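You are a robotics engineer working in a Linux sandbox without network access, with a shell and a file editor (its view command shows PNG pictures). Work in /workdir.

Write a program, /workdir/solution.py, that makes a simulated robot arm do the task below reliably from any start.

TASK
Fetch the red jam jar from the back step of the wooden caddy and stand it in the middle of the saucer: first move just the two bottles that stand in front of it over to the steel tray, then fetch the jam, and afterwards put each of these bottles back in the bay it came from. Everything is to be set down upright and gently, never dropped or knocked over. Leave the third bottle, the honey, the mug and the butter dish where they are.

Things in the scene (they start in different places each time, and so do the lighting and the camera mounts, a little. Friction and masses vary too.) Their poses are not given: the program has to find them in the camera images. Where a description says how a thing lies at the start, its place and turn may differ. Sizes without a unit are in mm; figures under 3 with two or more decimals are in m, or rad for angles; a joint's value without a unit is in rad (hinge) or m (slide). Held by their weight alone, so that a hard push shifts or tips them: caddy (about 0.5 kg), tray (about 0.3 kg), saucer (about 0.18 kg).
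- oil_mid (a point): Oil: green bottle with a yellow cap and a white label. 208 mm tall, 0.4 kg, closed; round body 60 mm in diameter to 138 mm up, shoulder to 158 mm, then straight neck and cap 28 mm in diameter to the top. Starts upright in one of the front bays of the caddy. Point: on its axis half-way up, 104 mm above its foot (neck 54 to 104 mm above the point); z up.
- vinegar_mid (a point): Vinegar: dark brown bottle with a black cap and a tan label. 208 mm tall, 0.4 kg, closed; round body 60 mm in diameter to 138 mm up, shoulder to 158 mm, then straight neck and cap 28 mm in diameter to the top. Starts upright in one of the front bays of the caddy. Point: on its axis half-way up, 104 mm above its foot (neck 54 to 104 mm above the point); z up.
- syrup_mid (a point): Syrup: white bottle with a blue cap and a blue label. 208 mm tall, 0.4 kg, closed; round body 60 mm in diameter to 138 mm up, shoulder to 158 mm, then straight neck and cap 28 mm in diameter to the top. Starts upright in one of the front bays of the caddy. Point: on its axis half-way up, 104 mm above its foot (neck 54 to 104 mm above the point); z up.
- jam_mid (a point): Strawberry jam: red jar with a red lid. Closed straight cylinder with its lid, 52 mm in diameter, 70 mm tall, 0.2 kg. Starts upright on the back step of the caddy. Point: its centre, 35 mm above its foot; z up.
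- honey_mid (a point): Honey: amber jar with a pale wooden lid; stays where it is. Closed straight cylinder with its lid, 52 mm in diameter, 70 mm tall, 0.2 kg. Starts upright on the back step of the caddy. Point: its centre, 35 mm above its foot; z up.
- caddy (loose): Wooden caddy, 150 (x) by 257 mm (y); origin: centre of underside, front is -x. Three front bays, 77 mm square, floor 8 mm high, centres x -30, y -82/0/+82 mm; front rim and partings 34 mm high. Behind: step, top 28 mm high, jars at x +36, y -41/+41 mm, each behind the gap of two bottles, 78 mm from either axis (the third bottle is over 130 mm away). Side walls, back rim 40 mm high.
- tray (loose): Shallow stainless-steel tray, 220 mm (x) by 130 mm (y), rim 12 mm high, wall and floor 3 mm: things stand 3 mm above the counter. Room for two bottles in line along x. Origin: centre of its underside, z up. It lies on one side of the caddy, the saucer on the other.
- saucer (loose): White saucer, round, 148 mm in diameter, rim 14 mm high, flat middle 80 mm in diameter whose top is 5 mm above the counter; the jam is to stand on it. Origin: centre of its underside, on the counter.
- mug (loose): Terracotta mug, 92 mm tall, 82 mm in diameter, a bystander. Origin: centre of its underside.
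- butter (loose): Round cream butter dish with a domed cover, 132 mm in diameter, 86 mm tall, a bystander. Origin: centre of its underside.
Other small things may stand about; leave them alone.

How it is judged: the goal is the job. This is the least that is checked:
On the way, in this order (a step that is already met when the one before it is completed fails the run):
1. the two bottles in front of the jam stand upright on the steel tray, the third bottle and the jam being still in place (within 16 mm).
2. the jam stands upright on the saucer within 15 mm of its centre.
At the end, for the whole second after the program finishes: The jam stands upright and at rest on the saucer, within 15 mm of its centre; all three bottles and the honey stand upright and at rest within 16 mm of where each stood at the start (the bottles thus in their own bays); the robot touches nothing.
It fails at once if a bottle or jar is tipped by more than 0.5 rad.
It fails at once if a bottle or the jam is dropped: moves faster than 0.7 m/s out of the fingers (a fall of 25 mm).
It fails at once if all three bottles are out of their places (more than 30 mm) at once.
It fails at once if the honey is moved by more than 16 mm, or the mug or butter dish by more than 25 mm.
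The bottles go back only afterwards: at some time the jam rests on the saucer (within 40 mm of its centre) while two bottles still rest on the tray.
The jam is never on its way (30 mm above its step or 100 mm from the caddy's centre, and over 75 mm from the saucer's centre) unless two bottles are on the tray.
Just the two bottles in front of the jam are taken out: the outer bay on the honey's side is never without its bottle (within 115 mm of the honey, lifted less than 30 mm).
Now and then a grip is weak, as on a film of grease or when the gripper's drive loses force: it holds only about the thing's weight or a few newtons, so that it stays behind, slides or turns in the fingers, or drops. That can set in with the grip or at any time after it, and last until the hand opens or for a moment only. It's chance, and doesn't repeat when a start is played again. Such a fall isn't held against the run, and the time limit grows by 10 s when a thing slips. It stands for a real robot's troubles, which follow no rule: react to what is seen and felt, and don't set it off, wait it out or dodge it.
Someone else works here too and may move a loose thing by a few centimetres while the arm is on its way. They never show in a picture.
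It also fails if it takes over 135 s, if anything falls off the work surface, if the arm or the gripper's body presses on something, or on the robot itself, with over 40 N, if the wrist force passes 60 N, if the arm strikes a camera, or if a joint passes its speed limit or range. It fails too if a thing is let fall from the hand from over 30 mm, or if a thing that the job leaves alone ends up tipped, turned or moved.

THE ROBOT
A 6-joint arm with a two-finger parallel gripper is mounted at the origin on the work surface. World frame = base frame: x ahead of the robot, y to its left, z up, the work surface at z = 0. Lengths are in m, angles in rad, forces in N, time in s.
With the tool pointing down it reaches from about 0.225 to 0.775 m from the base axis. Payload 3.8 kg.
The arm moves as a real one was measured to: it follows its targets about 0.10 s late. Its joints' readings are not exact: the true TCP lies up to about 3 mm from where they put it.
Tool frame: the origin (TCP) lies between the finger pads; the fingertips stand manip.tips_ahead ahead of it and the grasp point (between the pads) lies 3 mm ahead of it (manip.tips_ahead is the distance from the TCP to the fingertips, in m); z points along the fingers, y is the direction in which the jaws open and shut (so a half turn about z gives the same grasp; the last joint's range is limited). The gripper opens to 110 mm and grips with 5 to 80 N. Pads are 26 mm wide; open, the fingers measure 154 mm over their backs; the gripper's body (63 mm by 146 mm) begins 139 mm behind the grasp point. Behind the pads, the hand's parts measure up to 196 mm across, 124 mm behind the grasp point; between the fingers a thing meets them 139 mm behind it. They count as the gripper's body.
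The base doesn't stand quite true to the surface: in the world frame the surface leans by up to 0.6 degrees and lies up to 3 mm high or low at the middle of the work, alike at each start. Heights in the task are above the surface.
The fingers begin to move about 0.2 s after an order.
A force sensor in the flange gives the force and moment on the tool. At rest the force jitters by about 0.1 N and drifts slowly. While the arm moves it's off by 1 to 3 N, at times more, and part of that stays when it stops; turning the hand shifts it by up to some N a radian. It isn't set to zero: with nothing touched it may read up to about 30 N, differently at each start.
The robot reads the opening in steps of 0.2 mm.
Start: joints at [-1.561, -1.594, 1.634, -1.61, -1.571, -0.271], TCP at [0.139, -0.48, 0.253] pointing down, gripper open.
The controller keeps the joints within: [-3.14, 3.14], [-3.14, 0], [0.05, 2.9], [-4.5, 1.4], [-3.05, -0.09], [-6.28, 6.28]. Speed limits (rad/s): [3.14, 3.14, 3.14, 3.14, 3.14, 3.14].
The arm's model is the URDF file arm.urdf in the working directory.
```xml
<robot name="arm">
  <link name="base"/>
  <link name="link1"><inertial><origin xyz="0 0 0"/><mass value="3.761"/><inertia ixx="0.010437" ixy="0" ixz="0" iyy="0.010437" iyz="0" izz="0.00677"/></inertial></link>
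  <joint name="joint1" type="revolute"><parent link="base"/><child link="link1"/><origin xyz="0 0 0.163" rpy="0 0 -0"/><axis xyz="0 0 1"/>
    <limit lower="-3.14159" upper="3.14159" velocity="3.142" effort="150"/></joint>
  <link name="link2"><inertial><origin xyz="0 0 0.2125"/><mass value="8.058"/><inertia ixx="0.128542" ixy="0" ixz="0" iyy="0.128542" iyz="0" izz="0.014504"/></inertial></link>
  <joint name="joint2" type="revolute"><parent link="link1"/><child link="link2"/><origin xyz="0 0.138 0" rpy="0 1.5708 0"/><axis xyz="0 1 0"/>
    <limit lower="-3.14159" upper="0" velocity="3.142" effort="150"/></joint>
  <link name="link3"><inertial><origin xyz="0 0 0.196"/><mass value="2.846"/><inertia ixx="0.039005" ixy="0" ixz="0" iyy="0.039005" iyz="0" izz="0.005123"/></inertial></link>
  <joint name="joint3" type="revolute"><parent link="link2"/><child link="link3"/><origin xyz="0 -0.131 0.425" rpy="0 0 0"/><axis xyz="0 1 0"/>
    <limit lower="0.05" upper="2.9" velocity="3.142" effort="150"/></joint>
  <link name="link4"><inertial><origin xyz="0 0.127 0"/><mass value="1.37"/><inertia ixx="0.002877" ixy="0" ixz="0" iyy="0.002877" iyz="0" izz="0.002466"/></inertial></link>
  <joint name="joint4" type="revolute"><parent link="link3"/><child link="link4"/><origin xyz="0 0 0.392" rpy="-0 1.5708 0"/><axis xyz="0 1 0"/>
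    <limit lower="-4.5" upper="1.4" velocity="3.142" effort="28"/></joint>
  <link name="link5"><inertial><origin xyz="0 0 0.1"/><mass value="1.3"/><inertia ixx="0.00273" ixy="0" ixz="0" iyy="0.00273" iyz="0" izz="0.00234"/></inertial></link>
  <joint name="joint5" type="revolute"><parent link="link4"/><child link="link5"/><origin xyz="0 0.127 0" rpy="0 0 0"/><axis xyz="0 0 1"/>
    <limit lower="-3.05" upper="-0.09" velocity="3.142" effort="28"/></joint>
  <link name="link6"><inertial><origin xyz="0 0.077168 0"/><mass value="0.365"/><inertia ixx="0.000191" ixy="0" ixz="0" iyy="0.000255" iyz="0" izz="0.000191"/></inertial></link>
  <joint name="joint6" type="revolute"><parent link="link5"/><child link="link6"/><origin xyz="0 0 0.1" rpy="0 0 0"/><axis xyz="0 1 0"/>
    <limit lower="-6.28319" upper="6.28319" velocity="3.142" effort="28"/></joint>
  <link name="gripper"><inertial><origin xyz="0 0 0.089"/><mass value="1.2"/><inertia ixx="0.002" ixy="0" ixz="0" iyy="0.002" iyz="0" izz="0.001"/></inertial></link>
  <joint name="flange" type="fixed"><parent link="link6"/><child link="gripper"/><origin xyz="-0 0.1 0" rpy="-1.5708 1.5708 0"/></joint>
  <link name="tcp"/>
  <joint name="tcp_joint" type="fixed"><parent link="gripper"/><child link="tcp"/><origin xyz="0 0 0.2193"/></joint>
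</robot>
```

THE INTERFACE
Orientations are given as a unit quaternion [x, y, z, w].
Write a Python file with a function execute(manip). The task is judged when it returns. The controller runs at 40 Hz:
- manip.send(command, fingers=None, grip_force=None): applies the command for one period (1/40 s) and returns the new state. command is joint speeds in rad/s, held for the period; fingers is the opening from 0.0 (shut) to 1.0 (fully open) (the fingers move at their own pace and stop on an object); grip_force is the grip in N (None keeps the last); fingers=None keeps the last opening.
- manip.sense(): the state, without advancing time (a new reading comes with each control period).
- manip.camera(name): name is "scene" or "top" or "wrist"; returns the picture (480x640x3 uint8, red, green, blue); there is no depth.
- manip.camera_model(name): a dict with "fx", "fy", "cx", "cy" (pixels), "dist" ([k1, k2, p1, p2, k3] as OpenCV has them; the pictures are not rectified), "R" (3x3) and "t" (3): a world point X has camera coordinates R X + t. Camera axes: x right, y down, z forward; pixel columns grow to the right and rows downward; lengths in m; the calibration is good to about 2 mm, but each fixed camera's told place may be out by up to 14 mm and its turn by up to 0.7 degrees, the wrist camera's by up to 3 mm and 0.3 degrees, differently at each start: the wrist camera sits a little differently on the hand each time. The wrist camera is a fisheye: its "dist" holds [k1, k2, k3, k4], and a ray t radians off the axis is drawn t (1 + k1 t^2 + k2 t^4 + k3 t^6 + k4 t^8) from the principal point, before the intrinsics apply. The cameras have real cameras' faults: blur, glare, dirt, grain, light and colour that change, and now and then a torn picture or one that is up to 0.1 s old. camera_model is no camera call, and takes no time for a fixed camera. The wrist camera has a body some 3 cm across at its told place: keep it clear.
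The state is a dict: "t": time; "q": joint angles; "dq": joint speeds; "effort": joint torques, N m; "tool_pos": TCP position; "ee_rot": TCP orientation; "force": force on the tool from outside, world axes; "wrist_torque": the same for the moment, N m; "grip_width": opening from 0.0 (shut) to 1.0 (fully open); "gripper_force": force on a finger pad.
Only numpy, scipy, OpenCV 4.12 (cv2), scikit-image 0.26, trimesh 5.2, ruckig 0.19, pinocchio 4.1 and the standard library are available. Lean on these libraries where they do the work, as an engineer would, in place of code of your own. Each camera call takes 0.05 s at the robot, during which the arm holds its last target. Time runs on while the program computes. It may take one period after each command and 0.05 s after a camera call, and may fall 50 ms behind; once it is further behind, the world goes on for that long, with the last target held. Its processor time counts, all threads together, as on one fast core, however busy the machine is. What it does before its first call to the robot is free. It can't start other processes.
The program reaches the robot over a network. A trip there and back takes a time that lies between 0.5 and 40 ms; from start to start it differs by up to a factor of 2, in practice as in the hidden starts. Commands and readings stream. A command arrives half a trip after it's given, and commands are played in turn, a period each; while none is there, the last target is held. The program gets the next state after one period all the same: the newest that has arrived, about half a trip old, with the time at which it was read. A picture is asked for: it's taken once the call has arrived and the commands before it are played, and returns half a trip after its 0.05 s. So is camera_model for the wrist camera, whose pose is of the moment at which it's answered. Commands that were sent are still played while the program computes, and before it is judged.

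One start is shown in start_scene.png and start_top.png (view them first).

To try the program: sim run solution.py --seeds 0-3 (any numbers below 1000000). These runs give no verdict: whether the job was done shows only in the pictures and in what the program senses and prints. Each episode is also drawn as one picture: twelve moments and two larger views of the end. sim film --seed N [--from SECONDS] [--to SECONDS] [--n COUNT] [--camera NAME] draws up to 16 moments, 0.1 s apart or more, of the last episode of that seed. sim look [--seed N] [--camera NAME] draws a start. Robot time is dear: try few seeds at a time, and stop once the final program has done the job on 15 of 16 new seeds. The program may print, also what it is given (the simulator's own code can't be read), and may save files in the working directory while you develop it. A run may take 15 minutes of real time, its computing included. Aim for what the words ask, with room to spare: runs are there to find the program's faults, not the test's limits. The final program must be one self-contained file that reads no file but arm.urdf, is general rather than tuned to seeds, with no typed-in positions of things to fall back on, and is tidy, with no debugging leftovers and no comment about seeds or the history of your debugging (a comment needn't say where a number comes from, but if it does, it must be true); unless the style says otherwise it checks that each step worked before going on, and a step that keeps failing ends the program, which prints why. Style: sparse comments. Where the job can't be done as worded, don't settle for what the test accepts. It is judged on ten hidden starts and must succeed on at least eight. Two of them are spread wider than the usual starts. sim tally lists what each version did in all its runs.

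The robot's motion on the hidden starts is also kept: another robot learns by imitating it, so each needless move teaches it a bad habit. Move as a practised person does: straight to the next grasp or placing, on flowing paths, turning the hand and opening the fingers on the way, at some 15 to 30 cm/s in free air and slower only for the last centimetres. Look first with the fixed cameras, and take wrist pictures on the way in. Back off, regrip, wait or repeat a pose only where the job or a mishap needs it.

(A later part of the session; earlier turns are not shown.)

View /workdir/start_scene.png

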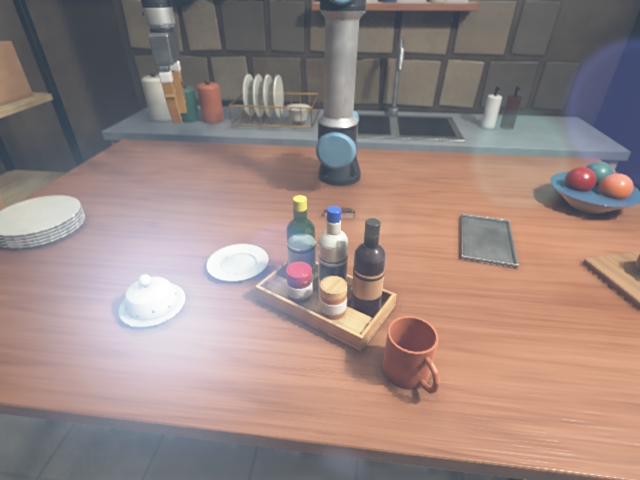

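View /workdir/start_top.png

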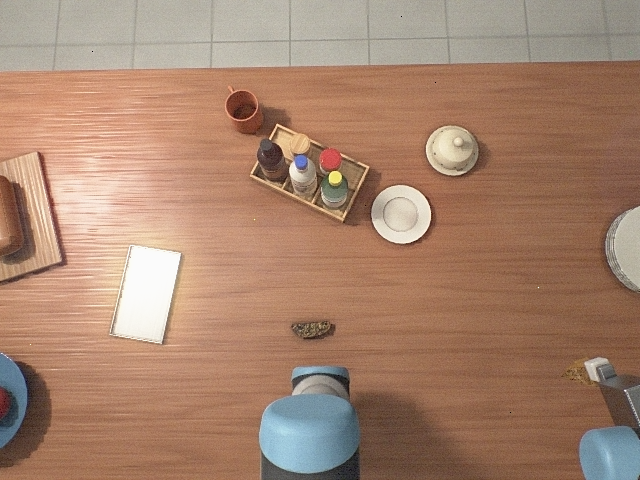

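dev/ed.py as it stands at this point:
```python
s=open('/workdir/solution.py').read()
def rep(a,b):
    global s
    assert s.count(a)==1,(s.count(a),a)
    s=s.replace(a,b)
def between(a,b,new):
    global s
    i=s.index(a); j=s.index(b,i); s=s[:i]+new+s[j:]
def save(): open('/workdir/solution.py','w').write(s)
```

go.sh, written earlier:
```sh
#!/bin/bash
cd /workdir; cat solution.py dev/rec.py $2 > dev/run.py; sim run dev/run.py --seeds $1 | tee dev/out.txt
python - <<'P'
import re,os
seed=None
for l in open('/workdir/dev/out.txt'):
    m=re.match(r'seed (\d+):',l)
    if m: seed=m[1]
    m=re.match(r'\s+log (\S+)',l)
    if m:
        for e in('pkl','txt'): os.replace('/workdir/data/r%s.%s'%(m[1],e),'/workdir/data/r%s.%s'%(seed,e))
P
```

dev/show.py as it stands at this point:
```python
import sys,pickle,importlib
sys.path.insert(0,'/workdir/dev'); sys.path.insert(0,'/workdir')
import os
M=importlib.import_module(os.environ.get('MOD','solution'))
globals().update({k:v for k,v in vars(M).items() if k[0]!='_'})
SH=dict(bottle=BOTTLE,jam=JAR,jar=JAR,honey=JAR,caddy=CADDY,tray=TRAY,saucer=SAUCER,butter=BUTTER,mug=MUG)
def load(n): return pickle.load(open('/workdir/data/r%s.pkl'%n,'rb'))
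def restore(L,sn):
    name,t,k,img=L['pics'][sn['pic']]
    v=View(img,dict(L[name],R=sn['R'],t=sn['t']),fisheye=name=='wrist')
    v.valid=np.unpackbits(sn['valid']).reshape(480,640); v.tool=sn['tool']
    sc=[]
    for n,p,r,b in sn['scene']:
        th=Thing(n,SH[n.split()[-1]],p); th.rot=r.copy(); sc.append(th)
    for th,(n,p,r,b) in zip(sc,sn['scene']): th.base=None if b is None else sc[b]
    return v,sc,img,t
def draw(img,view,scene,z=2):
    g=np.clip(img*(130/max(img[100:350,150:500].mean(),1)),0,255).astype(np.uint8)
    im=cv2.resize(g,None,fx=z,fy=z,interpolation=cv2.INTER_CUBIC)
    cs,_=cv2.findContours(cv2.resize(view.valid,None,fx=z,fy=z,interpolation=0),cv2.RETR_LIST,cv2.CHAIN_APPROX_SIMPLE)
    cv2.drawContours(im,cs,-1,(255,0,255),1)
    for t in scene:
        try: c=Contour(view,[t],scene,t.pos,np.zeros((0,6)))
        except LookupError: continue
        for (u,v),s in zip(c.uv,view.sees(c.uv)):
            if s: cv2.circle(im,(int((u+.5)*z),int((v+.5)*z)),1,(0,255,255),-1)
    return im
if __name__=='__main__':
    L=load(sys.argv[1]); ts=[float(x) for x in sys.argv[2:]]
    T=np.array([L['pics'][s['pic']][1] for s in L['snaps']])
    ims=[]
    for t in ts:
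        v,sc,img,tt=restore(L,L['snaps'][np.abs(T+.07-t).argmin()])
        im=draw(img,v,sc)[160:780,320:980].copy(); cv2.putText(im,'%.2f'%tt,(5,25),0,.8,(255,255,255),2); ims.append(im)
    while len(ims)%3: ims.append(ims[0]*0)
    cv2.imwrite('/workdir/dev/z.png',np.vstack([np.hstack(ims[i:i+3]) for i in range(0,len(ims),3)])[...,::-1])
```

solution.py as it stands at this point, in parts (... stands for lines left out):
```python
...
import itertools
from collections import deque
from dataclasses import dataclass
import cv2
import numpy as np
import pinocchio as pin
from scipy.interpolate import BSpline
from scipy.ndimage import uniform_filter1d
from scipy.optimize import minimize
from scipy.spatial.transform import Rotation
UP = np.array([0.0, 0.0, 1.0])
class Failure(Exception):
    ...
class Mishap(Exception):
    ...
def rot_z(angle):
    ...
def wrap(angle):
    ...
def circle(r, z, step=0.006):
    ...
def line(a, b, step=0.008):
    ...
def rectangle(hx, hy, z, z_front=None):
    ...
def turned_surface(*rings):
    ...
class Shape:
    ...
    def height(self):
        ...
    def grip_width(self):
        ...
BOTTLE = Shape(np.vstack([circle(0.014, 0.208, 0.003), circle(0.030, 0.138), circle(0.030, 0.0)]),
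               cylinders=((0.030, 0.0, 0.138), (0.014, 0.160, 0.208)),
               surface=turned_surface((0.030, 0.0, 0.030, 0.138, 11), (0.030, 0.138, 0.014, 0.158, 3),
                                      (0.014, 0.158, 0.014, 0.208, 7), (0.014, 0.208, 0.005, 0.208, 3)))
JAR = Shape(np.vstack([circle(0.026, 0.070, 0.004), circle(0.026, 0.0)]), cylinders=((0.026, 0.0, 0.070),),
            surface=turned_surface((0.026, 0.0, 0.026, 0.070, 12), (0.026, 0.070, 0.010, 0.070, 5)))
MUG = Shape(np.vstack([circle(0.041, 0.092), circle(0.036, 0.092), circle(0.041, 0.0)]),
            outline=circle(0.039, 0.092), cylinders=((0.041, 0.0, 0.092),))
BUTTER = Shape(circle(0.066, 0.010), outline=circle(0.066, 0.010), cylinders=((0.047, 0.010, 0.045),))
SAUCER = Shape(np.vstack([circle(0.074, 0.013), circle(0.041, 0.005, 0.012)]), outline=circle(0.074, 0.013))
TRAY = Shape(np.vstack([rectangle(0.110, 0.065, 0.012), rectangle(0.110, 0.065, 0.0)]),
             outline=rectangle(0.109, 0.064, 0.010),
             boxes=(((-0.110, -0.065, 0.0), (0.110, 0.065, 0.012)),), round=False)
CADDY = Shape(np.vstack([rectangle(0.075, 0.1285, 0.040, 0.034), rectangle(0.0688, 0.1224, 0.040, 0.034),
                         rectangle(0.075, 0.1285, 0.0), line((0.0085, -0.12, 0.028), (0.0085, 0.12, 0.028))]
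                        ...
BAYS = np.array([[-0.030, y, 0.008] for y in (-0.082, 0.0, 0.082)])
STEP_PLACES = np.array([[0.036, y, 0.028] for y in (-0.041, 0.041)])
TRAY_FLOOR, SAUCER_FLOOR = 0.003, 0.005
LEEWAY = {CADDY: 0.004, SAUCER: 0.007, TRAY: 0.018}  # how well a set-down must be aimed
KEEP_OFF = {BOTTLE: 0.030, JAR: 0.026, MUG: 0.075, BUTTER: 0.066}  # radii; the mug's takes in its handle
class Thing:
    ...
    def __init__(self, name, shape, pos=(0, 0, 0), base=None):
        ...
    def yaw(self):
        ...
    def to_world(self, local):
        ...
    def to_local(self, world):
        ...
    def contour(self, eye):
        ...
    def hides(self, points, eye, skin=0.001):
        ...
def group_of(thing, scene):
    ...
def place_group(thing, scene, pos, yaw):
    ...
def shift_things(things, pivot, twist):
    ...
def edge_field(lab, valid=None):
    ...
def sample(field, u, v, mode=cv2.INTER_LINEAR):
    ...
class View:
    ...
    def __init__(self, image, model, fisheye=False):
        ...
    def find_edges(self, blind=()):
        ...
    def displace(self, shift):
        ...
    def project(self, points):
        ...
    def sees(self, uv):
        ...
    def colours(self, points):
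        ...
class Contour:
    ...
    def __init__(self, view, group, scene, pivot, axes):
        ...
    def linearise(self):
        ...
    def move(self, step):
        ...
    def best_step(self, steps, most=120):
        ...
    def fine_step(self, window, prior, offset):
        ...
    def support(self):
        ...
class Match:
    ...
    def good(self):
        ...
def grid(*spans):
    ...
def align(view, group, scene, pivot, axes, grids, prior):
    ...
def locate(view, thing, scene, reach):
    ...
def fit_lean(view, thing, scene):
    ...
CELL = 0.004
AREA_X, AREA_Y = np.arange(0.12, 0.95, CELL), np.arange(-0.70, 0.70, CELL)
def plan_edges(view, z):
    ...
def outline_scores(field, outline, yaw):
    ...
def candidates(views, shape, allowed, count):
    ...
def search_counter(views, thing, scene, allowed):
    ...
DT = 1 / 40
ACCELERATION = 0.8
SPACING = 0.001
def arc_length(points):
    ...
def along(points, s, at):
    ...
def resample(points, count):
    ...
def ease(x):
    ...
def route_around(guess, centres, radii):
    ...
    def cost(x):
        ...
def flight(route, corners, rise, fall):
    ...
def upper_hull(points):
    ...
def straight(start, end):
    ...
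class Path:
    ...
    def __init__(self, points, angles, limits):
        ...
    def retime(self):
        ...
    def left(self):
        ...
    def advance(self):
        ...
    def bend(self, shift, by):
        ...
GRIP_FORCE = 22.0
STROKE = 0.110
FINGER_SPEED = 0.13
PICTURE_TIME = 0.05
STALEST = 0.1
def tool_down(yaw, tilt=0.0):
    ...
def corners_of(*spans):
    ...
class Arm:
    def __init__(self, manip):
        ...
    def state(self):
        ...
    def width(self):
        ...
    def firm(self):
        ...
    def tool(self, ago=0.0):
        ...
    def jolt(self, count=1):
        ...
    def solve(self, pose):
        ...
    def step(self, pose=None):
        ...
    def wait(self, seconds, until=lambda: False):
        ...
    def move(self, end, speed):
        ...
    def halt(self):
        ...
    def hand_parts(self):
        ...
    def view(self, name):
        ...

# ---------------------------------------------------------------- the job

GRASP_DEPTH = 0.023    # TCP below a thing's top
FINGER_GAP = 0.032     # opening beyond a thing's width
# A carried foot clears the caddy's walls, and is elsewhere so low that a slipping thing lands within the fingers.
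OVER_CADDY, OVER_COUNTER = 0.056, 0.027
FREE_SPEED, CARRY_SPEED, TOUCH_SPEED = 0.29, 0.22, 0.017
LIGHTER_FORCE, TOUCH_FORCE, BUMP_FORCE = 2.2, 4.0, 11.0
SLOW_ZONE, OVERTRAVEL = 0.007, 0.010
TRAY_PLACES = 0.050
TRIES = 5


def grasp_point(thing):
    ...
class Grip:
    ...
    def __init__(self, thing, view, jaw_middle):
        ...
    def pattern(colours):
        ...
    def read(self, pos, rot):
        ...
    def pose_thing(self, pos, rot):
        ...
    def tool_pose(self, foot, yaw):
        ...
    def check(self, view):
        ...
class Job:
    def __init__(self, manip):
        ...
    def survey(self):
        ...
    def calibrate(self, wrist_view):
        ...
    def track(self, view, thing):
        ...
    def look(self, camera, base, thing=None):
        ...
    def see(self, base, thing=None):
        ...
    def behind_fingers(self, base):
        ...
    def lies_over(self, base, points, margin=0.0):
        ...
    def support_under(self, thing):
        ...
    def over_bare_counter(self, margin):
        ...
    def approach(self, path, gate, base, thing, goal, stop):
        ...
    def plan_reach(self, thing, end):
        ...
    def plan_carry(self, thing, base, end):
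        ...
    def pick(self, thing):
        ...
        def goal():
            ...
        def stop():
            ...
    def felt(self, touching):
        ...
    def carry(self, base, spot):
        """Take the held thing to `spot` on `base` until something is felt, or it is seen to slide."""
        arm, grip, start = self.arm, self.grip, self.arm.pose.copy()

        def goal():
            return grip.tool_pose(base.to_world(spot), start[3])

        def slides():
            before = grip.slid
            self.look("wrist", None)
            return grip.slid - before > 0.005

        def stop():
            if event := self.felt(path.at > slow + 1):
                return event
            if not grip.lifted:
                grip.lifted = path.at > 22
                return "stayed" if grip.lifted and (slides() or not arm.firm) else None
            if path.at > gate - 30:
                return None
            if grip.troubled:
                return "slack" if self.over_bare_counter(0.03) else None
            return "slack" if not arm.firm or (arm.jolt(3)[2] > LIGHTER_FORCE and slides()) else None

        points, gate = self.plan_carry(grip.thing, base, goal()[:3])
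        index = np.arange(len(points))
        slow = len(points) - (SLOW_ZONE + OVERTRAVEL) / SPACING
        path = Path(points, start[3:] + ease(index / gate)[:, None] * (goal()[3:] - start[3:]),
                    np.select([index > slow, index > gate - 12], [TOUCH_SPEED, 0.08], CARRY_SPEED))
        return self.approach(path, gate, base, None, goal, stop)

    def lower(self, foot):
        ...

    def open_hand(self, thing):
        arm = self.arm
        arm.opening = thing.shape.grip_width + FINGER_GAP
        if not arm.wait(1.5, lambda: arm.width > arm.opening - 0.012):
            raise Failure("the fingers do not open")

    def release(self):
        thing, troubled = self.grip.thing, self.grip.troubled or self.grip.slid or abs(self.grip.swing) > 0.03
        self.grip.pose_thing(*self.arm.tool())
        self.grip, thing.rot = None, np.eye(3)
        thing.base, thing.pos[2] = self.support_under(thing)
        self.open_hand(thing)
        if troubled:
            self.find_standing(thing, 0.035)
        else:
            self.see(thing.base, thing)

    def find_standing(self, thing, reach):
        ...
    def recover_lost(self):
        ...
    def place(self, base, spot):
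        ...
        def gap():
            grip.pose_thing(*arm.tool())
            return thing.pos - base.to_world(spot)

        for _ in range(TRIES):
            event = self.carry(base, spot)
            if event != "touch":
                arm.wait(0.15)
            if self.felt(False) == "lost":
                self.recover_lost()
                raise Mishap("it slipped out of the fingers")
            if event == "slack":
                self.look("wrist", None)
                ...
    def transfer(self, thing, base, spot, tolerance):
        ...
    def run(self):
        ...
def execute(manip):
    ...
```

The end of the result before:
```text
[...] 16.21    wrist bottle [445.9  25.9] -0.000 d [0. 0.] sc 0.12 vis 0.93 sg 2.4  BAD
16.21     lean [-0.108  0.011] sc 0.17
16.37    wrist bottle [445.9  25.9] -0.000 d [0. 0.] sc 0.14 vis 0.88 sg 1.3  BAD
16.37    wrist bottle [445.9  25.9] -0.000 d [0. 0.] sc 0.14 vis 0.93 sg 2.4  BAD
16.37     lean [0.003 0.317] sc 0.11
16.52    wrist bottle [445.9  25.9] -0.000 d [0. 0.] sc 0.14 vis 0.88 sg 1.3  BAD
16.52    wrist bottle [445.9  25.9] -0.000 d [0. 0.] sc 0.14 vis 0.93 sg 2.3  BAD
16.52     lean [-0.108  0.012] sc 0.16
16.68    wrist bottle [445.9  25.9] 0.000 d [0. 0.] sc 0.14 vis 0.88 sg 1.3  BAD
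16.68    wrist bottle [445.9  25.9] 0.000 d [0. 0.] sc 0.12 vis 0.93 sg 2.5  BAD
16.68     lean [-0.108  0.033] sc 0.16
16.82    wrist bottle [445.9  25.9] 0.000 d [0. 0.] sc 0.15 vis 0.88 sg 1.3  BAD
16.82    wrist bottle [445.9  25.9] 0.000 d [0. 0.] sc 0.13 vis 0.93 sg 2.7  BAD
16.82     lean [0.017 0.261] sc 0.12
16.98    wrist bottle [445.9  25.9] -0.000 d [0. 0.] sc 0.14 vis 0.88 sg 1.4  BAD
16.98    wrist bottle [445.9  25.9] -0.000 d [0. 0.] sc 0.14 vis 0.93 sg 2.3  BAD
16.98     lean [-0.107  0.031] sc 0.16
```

```bash
cd /workdir; sim film --seed 14 --from 14.1 --to 15.2 --n 12 --camera wrist; python dev/plot.py 14 13 15.5
```

View /workdir/pics/part_3_14.png

```text
picture: /workdir/pics/part_3_14.png
```

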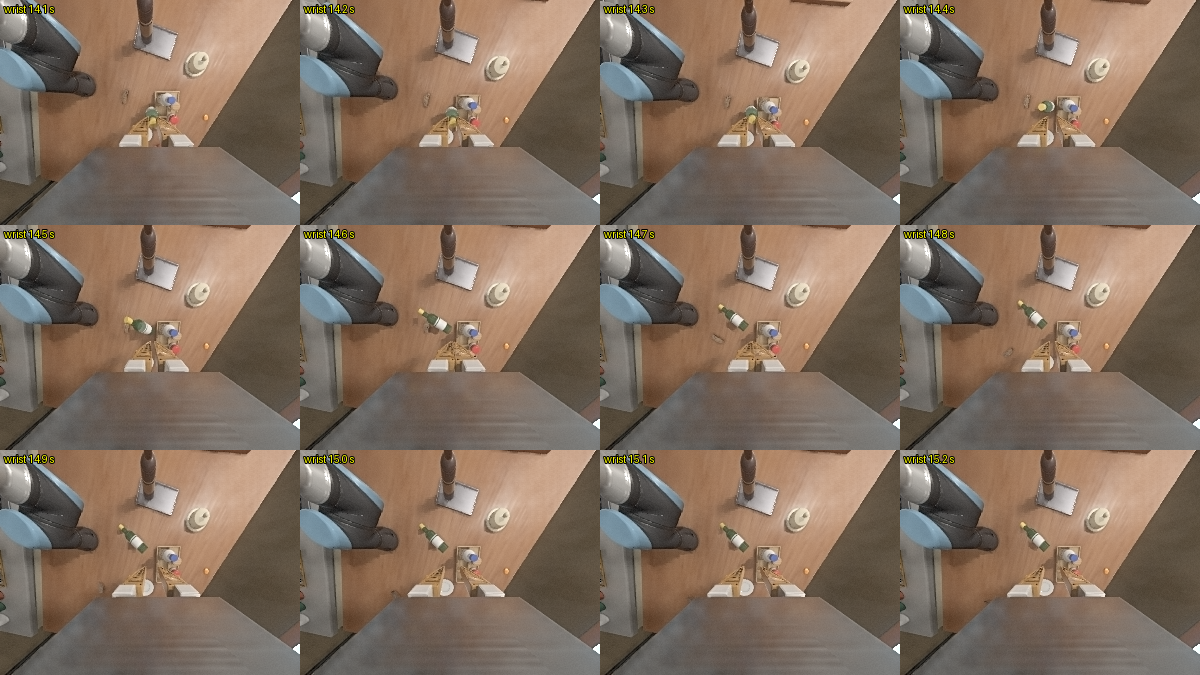

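```bash
cd /workdir/dev; python - <<'E'
from ed import *
rep("FREE_SPEED, CARRY_SPEED, TOUCH_SPEED = 0.29, 0.22, 0.017","FREE_SPEED, CARRY_SPEEDS, TOUCH_SPEED = 0.29, (0.22, 0.16), 0.017")
rep('''        path = Path(points, start[3:] + ease''','''        foot_height = points[:, 2] - grip.tool_pose(np.zeros(3), 0.0)[2]
        cruise = np.interp(foot_height, (OVER_COUNTER, OVER_CADDY), CARRY_SPEEDS)
        path = Path(points, start[3:] + ease''')
rep("[TOUCH_SPEED, 0.08], CARRY_SPEED))","[TOUCH_SPEED, 0.08], cruise))")
rep('''                self.look("wrist", None)
                grip.troubled''','''                self.look("wrist", None)
                grip.troubled''')
rep('''    def release(self):
        thing, troubled''','''    def release(self):
        if self.felt(False) == "lost":
            return self.recover_lost()
        thing, troubled''')
save()
E
sed "s/PLAN_/{1:('to',.22,6),3:('to',.20,3),5:('to',.17,8),7:('to',.003,8)}/" inj.py > inj1.py; cd ..; dev/go.sh 14 dev/inj1.py | grep -v -E "log|printed"; for s in 14; do grep -E "INJ|SLID|carry|lower|find_st|ERR|pick|lean" data/r$s.txt; done
```

```text
seed 14: stopped at 43.41 s: the program stopped with an error, or used up its computing time (43.41 s, 1.0 s of it while the program computed)
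  peaks (forces smoothed over 0.04 s; joint_speed as a share of its limit): {'wrist_N': 12.41, 'joint_speed': 0.42}
    Traceback (most recent call last):
      File "/workdir/dev/run.py", line 1210, in execute
        pickle.dump(LOG, open('/workdir/data/r%s.pkl' % name, 'wb'))
        ~~~~~~~~~~~^^^^^^^^^^^^^^^^^^^^^^^^^^^^^^^^^^^^^^^^^^^^^^^^^
    OSError: [Errno 27] File too large
    Moving the bottle to the tray: it slid in the fingers.
    Moving the bottle to the tray: it slipped out of the fingers.
    Moving the jam to the saucer: it slipped out of the fingers.
    Stopped: no camera shows the jam any more.
seed 14 drawn, picture: /workdir/pics/film_47_14.png
1 run
5.11 pick bottle 25.5
8.85 carry touch tray [-0.   0.  -2.3]
9.28 transfer bottle tray ERR [0.2 1.2]
13.02 pick bottle 25.5
14.03 INJECT from 0.13 8
14.28 carry slack tray [  41.8 -347.5   52.8]
14.53 lower
14.98     lean [-0.039  0.317] sc 0.16
15.13     lean [-0.106  0.015] sc 0.16
15.29     lean [-0.107  0.033] sc 0.15
15.44     lean [-0.11   0.033] sc 0.16
15.60     lean [-0.105  0.011] sc 0.16
15.75     lean [-0.107  0.011] sc 0.17
15.90     lean [-0.109  0.014] sc 0.16
16.06     lean [-0.107  0.014] sc 0.17
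16.21     lean [-0.108  0.011] sc 0.17
16.37     lean [0.003 0.317] sc 0.11
16.52     lean [-0.108  0.012] sc 0.16
16.68     lean [-0.108  0.033] sc 0.16
16.82     lean [0.017 0.261] sc 0.12
16.98     lean [-0.107  0.031] sc 0.16
```

```bash
cd /workdir; python - <<'E'
r=open('dev/rec.py').read()
r=r.replace("        pickle.dump(LOG","        LOG['pics'] = [(*p[:3], cv2.imencode('.jpg', p[3], [cv2.IMWRITE_JPEG_QUALITY, 96])[1]) for p in LOG['pics']]\n        pickle.dump(LOG")
open('dev/rec.py','w').write(r)
r=open('dev/show.py').read()
r=r.replace("    v=View(img","    if img.ndim<3: img=cv2.imdecode(img,1)\n    v=View(img")
open('dev/show.py','w').write(r)
E
rm data/r0.[0-9]*; sim film --seed 14 --from 30 --to 43 --n 16 --camera scene
```

View /workdir/pics/film_47_14.png

```text
picture: /workdir/pics/part_4_14.png
```

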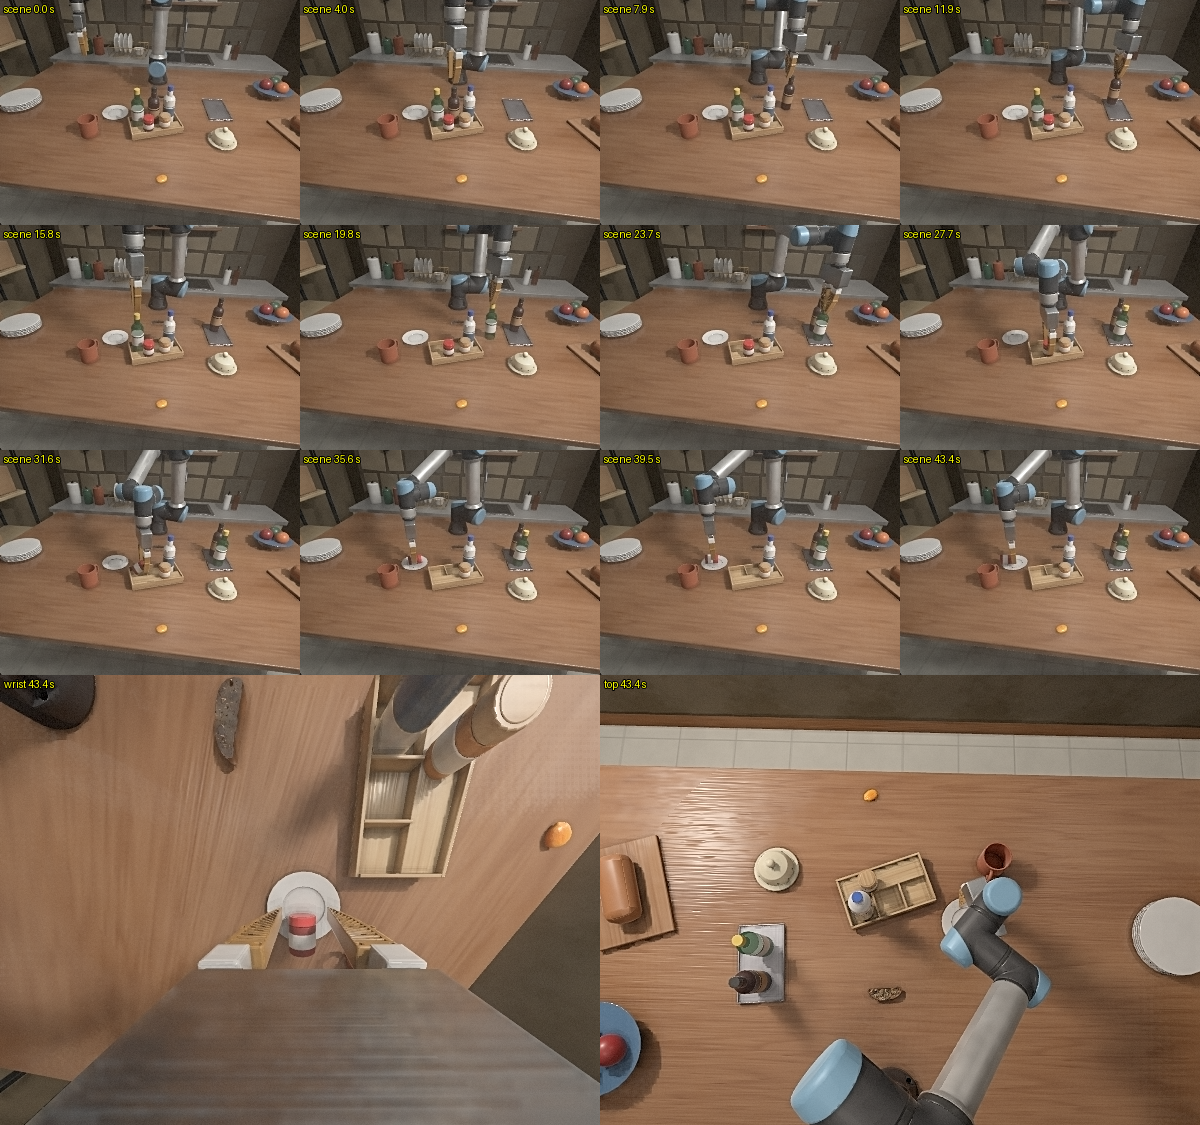

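```bash
cd /workdir; sed "s/PLAN_/{3:('to',.17,8),5:('to',.003,8),7:('to',.2,4)}/" dev/inj.py > dev/inj1.py; dev/go.sh 14,16 dev/inj1.py | grep -v -E "log|printed"; for s in 14 16; do grep -E "INJ|SLID|carry|lower|find_st|ERR|pick|lean|jam \[" data/r$s.txt | awk '$1>17'; done
```

```text
seed 14: ran (35.44 s, 1.33 s of it while the program computed)
  peaks (forces smoothed over 0.04 s; joint_speed as a share of its limit): {'wrist_N': 10.22, 'joint_speed': 0.42}
    Moving the jam to the saucer: it slipped out of the fingers.
    Stopped: no camera shows the jam any more.
seed 16: ran (51.28 s, 1.05 s of it while the program computed)
  peaks (forces smoothed over 0.04 s; joint_speed as a share of its limit): {'wrist_N': 27.69, 'joint_speed': 0.25}; upsets: ['tray was moved 20 mm at 6.8 s']
    Moving the jam to the saucer: it slid in the fingers.
    Moving the bottle to the caddy: it caught on the bay's rim, so it is taken afresh from the tray.
    Stopped: no camera shows the bottle any more.
seed 14 drawn, picture: /workdir/pics/film_49_14.png
seed 16 drawn, picture: /workdir/pics/film_49_16.png
2 run
18.00 carry touch tray [-0.2 -0.  -2.4]
18.43 transfer bottle tray ERR [ 0.1 -0.6]
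20.94    wrist jam [614.1   2.7] 0.338 d [0.5 2.9] sc 0.63 vis 1.00 sg 1.2 [ 36.5 -37.4] 
21.69    wrist jam [614.2   1.4] 0.338 d [ 1.  -1.8] sc 0.73 vis 1.00 sg 1.1 [ 36.9 -39.4] 
22.12 pick jam 49.5
22.93 INJECT to 0.17 8
23.18 carry slack saucer [ 86.4 116.8  50.9]
23.38    SLID 0.044 -1.917267234408091e-05
23.43 carry lost saucer [ 88.6 119.9   6.9]
24.11    wrist jam [561.2 -33. ] -0.000 d [-7.3 55.3] sc 0.72 vis 1.00 sg 1.0 [-24.5 -55.1] 
24.11    wrist jam [561.3 -33. ] -0.000 d [ 0.1 -0. ] sc 0.72 vis 1.00 sg 1.0 [-24.4 -55.1] 
24.11     lean [0.136 0.083] sc 0.72
24.26    wrist jam [561.2 -33.2] -0.000 d [-0.  -0.1] sc 0.73 vis 1.00 sg 1.0 [-24.5 -55.2] 
24.26    wrist jam [561.2 -33.2] -0.000 d [-0. -0.] sc 0.73 vis 1.00 sg 1.0 [-24.5 -55.2] 
24.26     lean [0.118 0.076] sc 0.72
24.26 find_standing [ 0.5612 -0.0332  0.008 ] [0. 0. 1.] caddy
24.94    wrist jam [559.3 -27.5] 0.000 d [-2.   5.7] sc 0.75 vis 1.00 sg 1.1 [-24.5 -49.2] 
25.69    wrist jam [558.  -25.1] 0.003 d [-1.9  3.5] sc 0.52 vis 1.00 sg 1.0 [-25.1 -45.3] 
26.12 pick jam 48.9
28.51 carry touch saucer [0.1 0.  2.7]
28.97    wrist jam [ 477.1 -206.6] -0.000 d [0. 0.] sc 0.31 vis 1.00 sg 1.1 [-0.7  1.7] BAD
29.02    wrist jam [ 474.8 -192.3] 0.000 d [-2.1 14.4] sc 0.41 vis 1.00 sg 1.1 [-2.8 16. ] 
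30.00    wrist jam [ 475.8 -190.7] -0.000 d [1.5 1.9] sc 0.40 vis 1.00 sg 1.4 [-1.3 18. ] 
30.73    wrist jam [ 474.2 -189.9] 0.000 d [0. 0.] sc 0.33 vis 1.00 sg 1.3 [-1.3 18. ] BAD
31.16 pick jam 47.5
32.22 carry touch saucer [ 0.2 -0.   1. ]
32.67    wrist jam [ 474.  -184.7] 0.000 d [-3.8 23.9] sc 0.43 vis 1.00 sg 1.1 [-4.5 25.1] 
33.65    wrist jam [ 474.  -184.7] 0.000 d [0. 0.] sc 0.32 vis 1.00 sg 1.5 [-4.5 25.1] BAD
33.71    wrist jam [ 473.1 -184.6] -0.000 d [0. 0.] sc 0.31 vis 1.00 sg 1.4 [-4.5 25.1] BAD
33.87    wrist jam [ 473.5 -184.8] -0.000 d [0. 0.] sc 0.35 vis 1.00 sg 1.7 [-4.5 25.1] BAD
33.92    wrist jam [ 473.4 -184.8] -0.000 d [0. 0.] sc 0.34 vis 1.00 sg 1.6 [-4.5 25.1] BAD
17.52    wrist jam [695.1 115.6] 0.167 d [ 1.5 -0.2] sc 0.78 vis 1.00 sg 1.1 [36.9 39.6] 
18.26    wrist jam [693.8 117.9] 0.166 d [-0.6  1. ] sc 0.74 vis 1.00 sg 1.0 [36.5 40.6] 
18.69 pick jam 49.5
21.05 INJECT to 0.17 8
21.30 carry slack saucer [-25.8 141.2  21.9]
21.67 lower
22.10    wrist jam [ 539.9 -175.5] -0.000 d [  2.4 -18.6] sc 0.79 vis 1.00 sg 0.9  
22.10    wrist jam [ 539.9 -175.5] -0.000 d [-0.   0.1] sc 0.79 vis 1.00 sg 0.9  
22.10     lean [ 0.01  -0.132] sc 0.77
22.26    wrist jam [ 540.  -175.8] -0.000 d [ 0.1 -0.3] sc 0.76 vis 1.00 sg 0.9  
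22.26    wrist jam [ 540.  -175.5] -0.000 d [0.  0.2] sc 0.77 vis 1.00 sg 0.9  
22.26     lean [-0.023 -0.178] sc 0.77
22.26 find_standing [ 0.54   -0.1755  0.    ] [0. 0. 1.] None
23.18    wrist jam [ 540.6 -177.3] -0.000 d [ 0.6 -1.8] sc 0.75 vis 1.00 sg 1.2  
23.91    wrist jam [ 540.3 -174.4] -0.000 d [-0.3  2.9] sc 0.74 vis 1.00 sg 1.1  
24.34 pick jam 49.5
26.12 carry touch saucer [ 0.1 -0.1  0.4]
26.58    wrist jam [ 563.3 -303.1] -0.000 d [-0.4  1. ] sc 0.77 vis 1.00 sg 1.0 [-0.2  0.2] 
26.58 transfer jam saucer ERR [-0.2  0.2]
30.61 pick bottle 25.5
32.67 INJECT to 0.003 8
33.14 carry bump caddy [ 0.5 -0.2 11.6]
33.52 lower
35.91 carry bump tray [0.2 0.1 9.8]
36.12    SLID 0.006 -3.994983703395961e-06
36.27 lower
36.68     lean [-0.004 -0.005] sc 0.69
36.84     lean [-0.001  0.002] sc 0.70
36.84 find_standing [0.4539 0.2609 0.003 ] [0. 0. 1.] tray
37.62 pick bottle 25.5
40.48 carry touch caddy [-0.1 -0.   1.3]
40.95 transfer bottle caddy ERR [-0.6  0.2]
44.12 pick bottle 25.5
44.85 INJECT to 0.2 4
45.10 carry slack caddy [-156.3   75.4   30.8]
45.32    SLID 0.044 -9.169732604177124e-06
47.78 carry touch caddy [-0.1 -0.   0.4]
48.26     lean [-0.11   0.011] sc 0.68
48.42     lean [-0.119 -0.002] sc 0.66
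48.58     lean [-0.124 -0.002] sc 0.66
48.58 find_standing [0.63   0.1445 0.0096] [-0.1238 -0.0022  0.9923] caddy
49.42     lean [-0.125  0.088] sc 0.25
49.48     lean [-0.118  0.375] sc 0.28
49.64     lean [-0.012  0.521] sc 0.25
49.74     lean [-0.297  0.634] sc 0.37
```

```bash
cd /workdir; awk '$1>45' data/r16.txt | head -50; python dev/show.py 16 45.32 46.8 47.85 48.26 48.58 49.42;  sim film --seed 16 --from 45 --to 50 --n 16 --camera scene
```

View /workdir/dev/z.png

```text
45.10 carry slack caddy [-156.3   75.4   30.8]
45.32    SLID 0.044 -9.169732604177124e-06
46.10    wrist caddy [663.3  67.6] 0.169 d [-2. -3.] sc 0.72 vis 1.00 sg 0.6  
46.10      track moved [0. 0.] doubt 0.0 drift 16.7
46.83    wrist caddy [663.9  69.6] 0.169 d [-1.4 -1. ] sc 0.74 vis 1.00 sg 0.5  
46.83      track moved [0. 0.] doubt 0.0 drift 15.8
47.78 carry touch caddy [-0.1 -0.   0.4]
47.85    wrist caddy [663.9  70.1] 0.167 d [-1.4 -0.4] sc 0.78 vis 0.99 sg 0.4  
47.85      track moved [-1.4 -0.4] doubt 0.1 drift 0.1
48.26    wrist bottle [607.6 145.7] 0.000 d [-14.4  -0.7] sc 0.43 vis 0.88 sg 1.2 [-43.   83.8] 
48.26    wrist bottle [607.5 145.6] 0.000 d [-0. -0.] sc 0.43 vis 0.88 sg 1.2 [-43.1  83.8] 
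48.26     lean [-0.11   0.011] sc 0.68
48.42    wrist bottle [604.9 144.6] 0.000 d [-25.6   1.2] sc 0.43 vis 0.84 sg 1.2 [-45.9  83.2] 
48.42    wrist bottle [604.8 144.5] 0.000 d [-0.1 -0.1] sc 0.42 vis 0.84 sg 1.2 [-46.   83.1] 
48.42     lean [-0.119 -0.002] sc 0.66
48.58    wrist bottle [604.7 144.2] 0.000 d [-24.8  -0.4] sc 0.43 vis 0.84 sg 1.2 [-46.1  82.9] 
48.58    wrist bottle [604.7 144.2] 0.000 d [-0. -0.] sc 0.42 vis 0.84 sg 1.2 [-46.2  82.9] 
48.58     lean [-0.124 -0.002] sc 0.66
48.58 find_standing [0.63   0.1445 0.0096] [-0.1238 -0.0022  0.9923] caddy
49.42    wrist caddy [663.6  69.5] 0.169 d [-0.3 -0.7] sc 0.65 vis 0.99 sg 0.5  
49.42      track moved [-0.3 -0.7] doubt 1.4 drift 1.4
49.42    wrist bottle [629.5 143.7] 0.002 d [0. 0.] sc 0.28 vis 1.00 sg 1.3 [-21.1  78.9] BAD
49.42     lean [-0.125  0.088] sc 0.25
49.48    wrist caddy [664.1  69.9] 0.165 d [0.4 0.4] sc 0.65 vis 0.98 sg 0.4  
49.48      track moved [0.4 0.4] doubt 0.8 drift 0.8
49.48    wrist bottle [630.3 144.3] 0.009 d [0. 0.] sc 0.21 vis 0.99 sg 1.7 [-21.1  78.9] BAD
49.48     lean [-0.118  0.375] sc 0.28
49.52    top caddy [664.1  69.9] 0.165 d [0. 0.] sc 0.23 vis 0.81 sg 1.4  BAD
49.52      track moved [0. 0.] doubt 0.8 drift 0.6
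49.58    scene caddy [665.4  70.1] 0.176 d [1.3 0.2] sc 0.53 vis 1.00 sg 2.2  
49.58      track moved [0. 0.] doubt 0.8 drift 0.1
49.58    scene bottle [630.3 144.3] 0.040 d [0. 0.] sc 0.09 vis 1.00 sg 6.5 [-21.1  78.9] BAD
49.64    wrist caddy [664.   69.8] 0.167 d [-0.1 -0.1] sc 0.63 vis 0.96 sg 0.4  
49.64      track moved [-0.1 -0.1] doubt 0.1 drift 0.1
49.64    wrist bottle [630.1 144.2] 0.042 d [0. 0.] sc 0.22 vis 0.94 sg 2.1 [-21.1  78.9] BAD
49.64     lean [-0.012  0.521] sc 0.25
49.74    wrist caddy [664.   69.9] 0.167 d [0. 0.] sc 0.66 vis 0.90 sg 0.4  
49.74      track moved [0. 0.] doubt 0.0 drift 0.0
49.74    wrist bottle [630.  144.2] 0.055 d [0. 0.] sc 0.22 vis 0.90 sg 2.1 [-21.1  78.9] BAD
49.74     lean [-0.297  0.634] sc 0.37
49.80    top caddy [664.   69.9] 0.167 d [0. 0.] sc 0.16 vis 0.88 sg 1.5  BAD
49.80      track moved [0. 0.] doubt 0.0 drift 0.0
49.86    scene caddy [664.9  70.1] 0.187 d [0.9 0.2] sc 0.54 vis 1.00 sg 2.2  
49.86      track moved [0. 0.] doubt 0.0 drift 0.0
49.86    scene bottle [630.  144.2] 0.093 d [0. 0.] sc 0.08 vis 1.00 sg 6.7 [-21.1  78.9] BAD
picture: /workdir/pics/part_5_16.png
```

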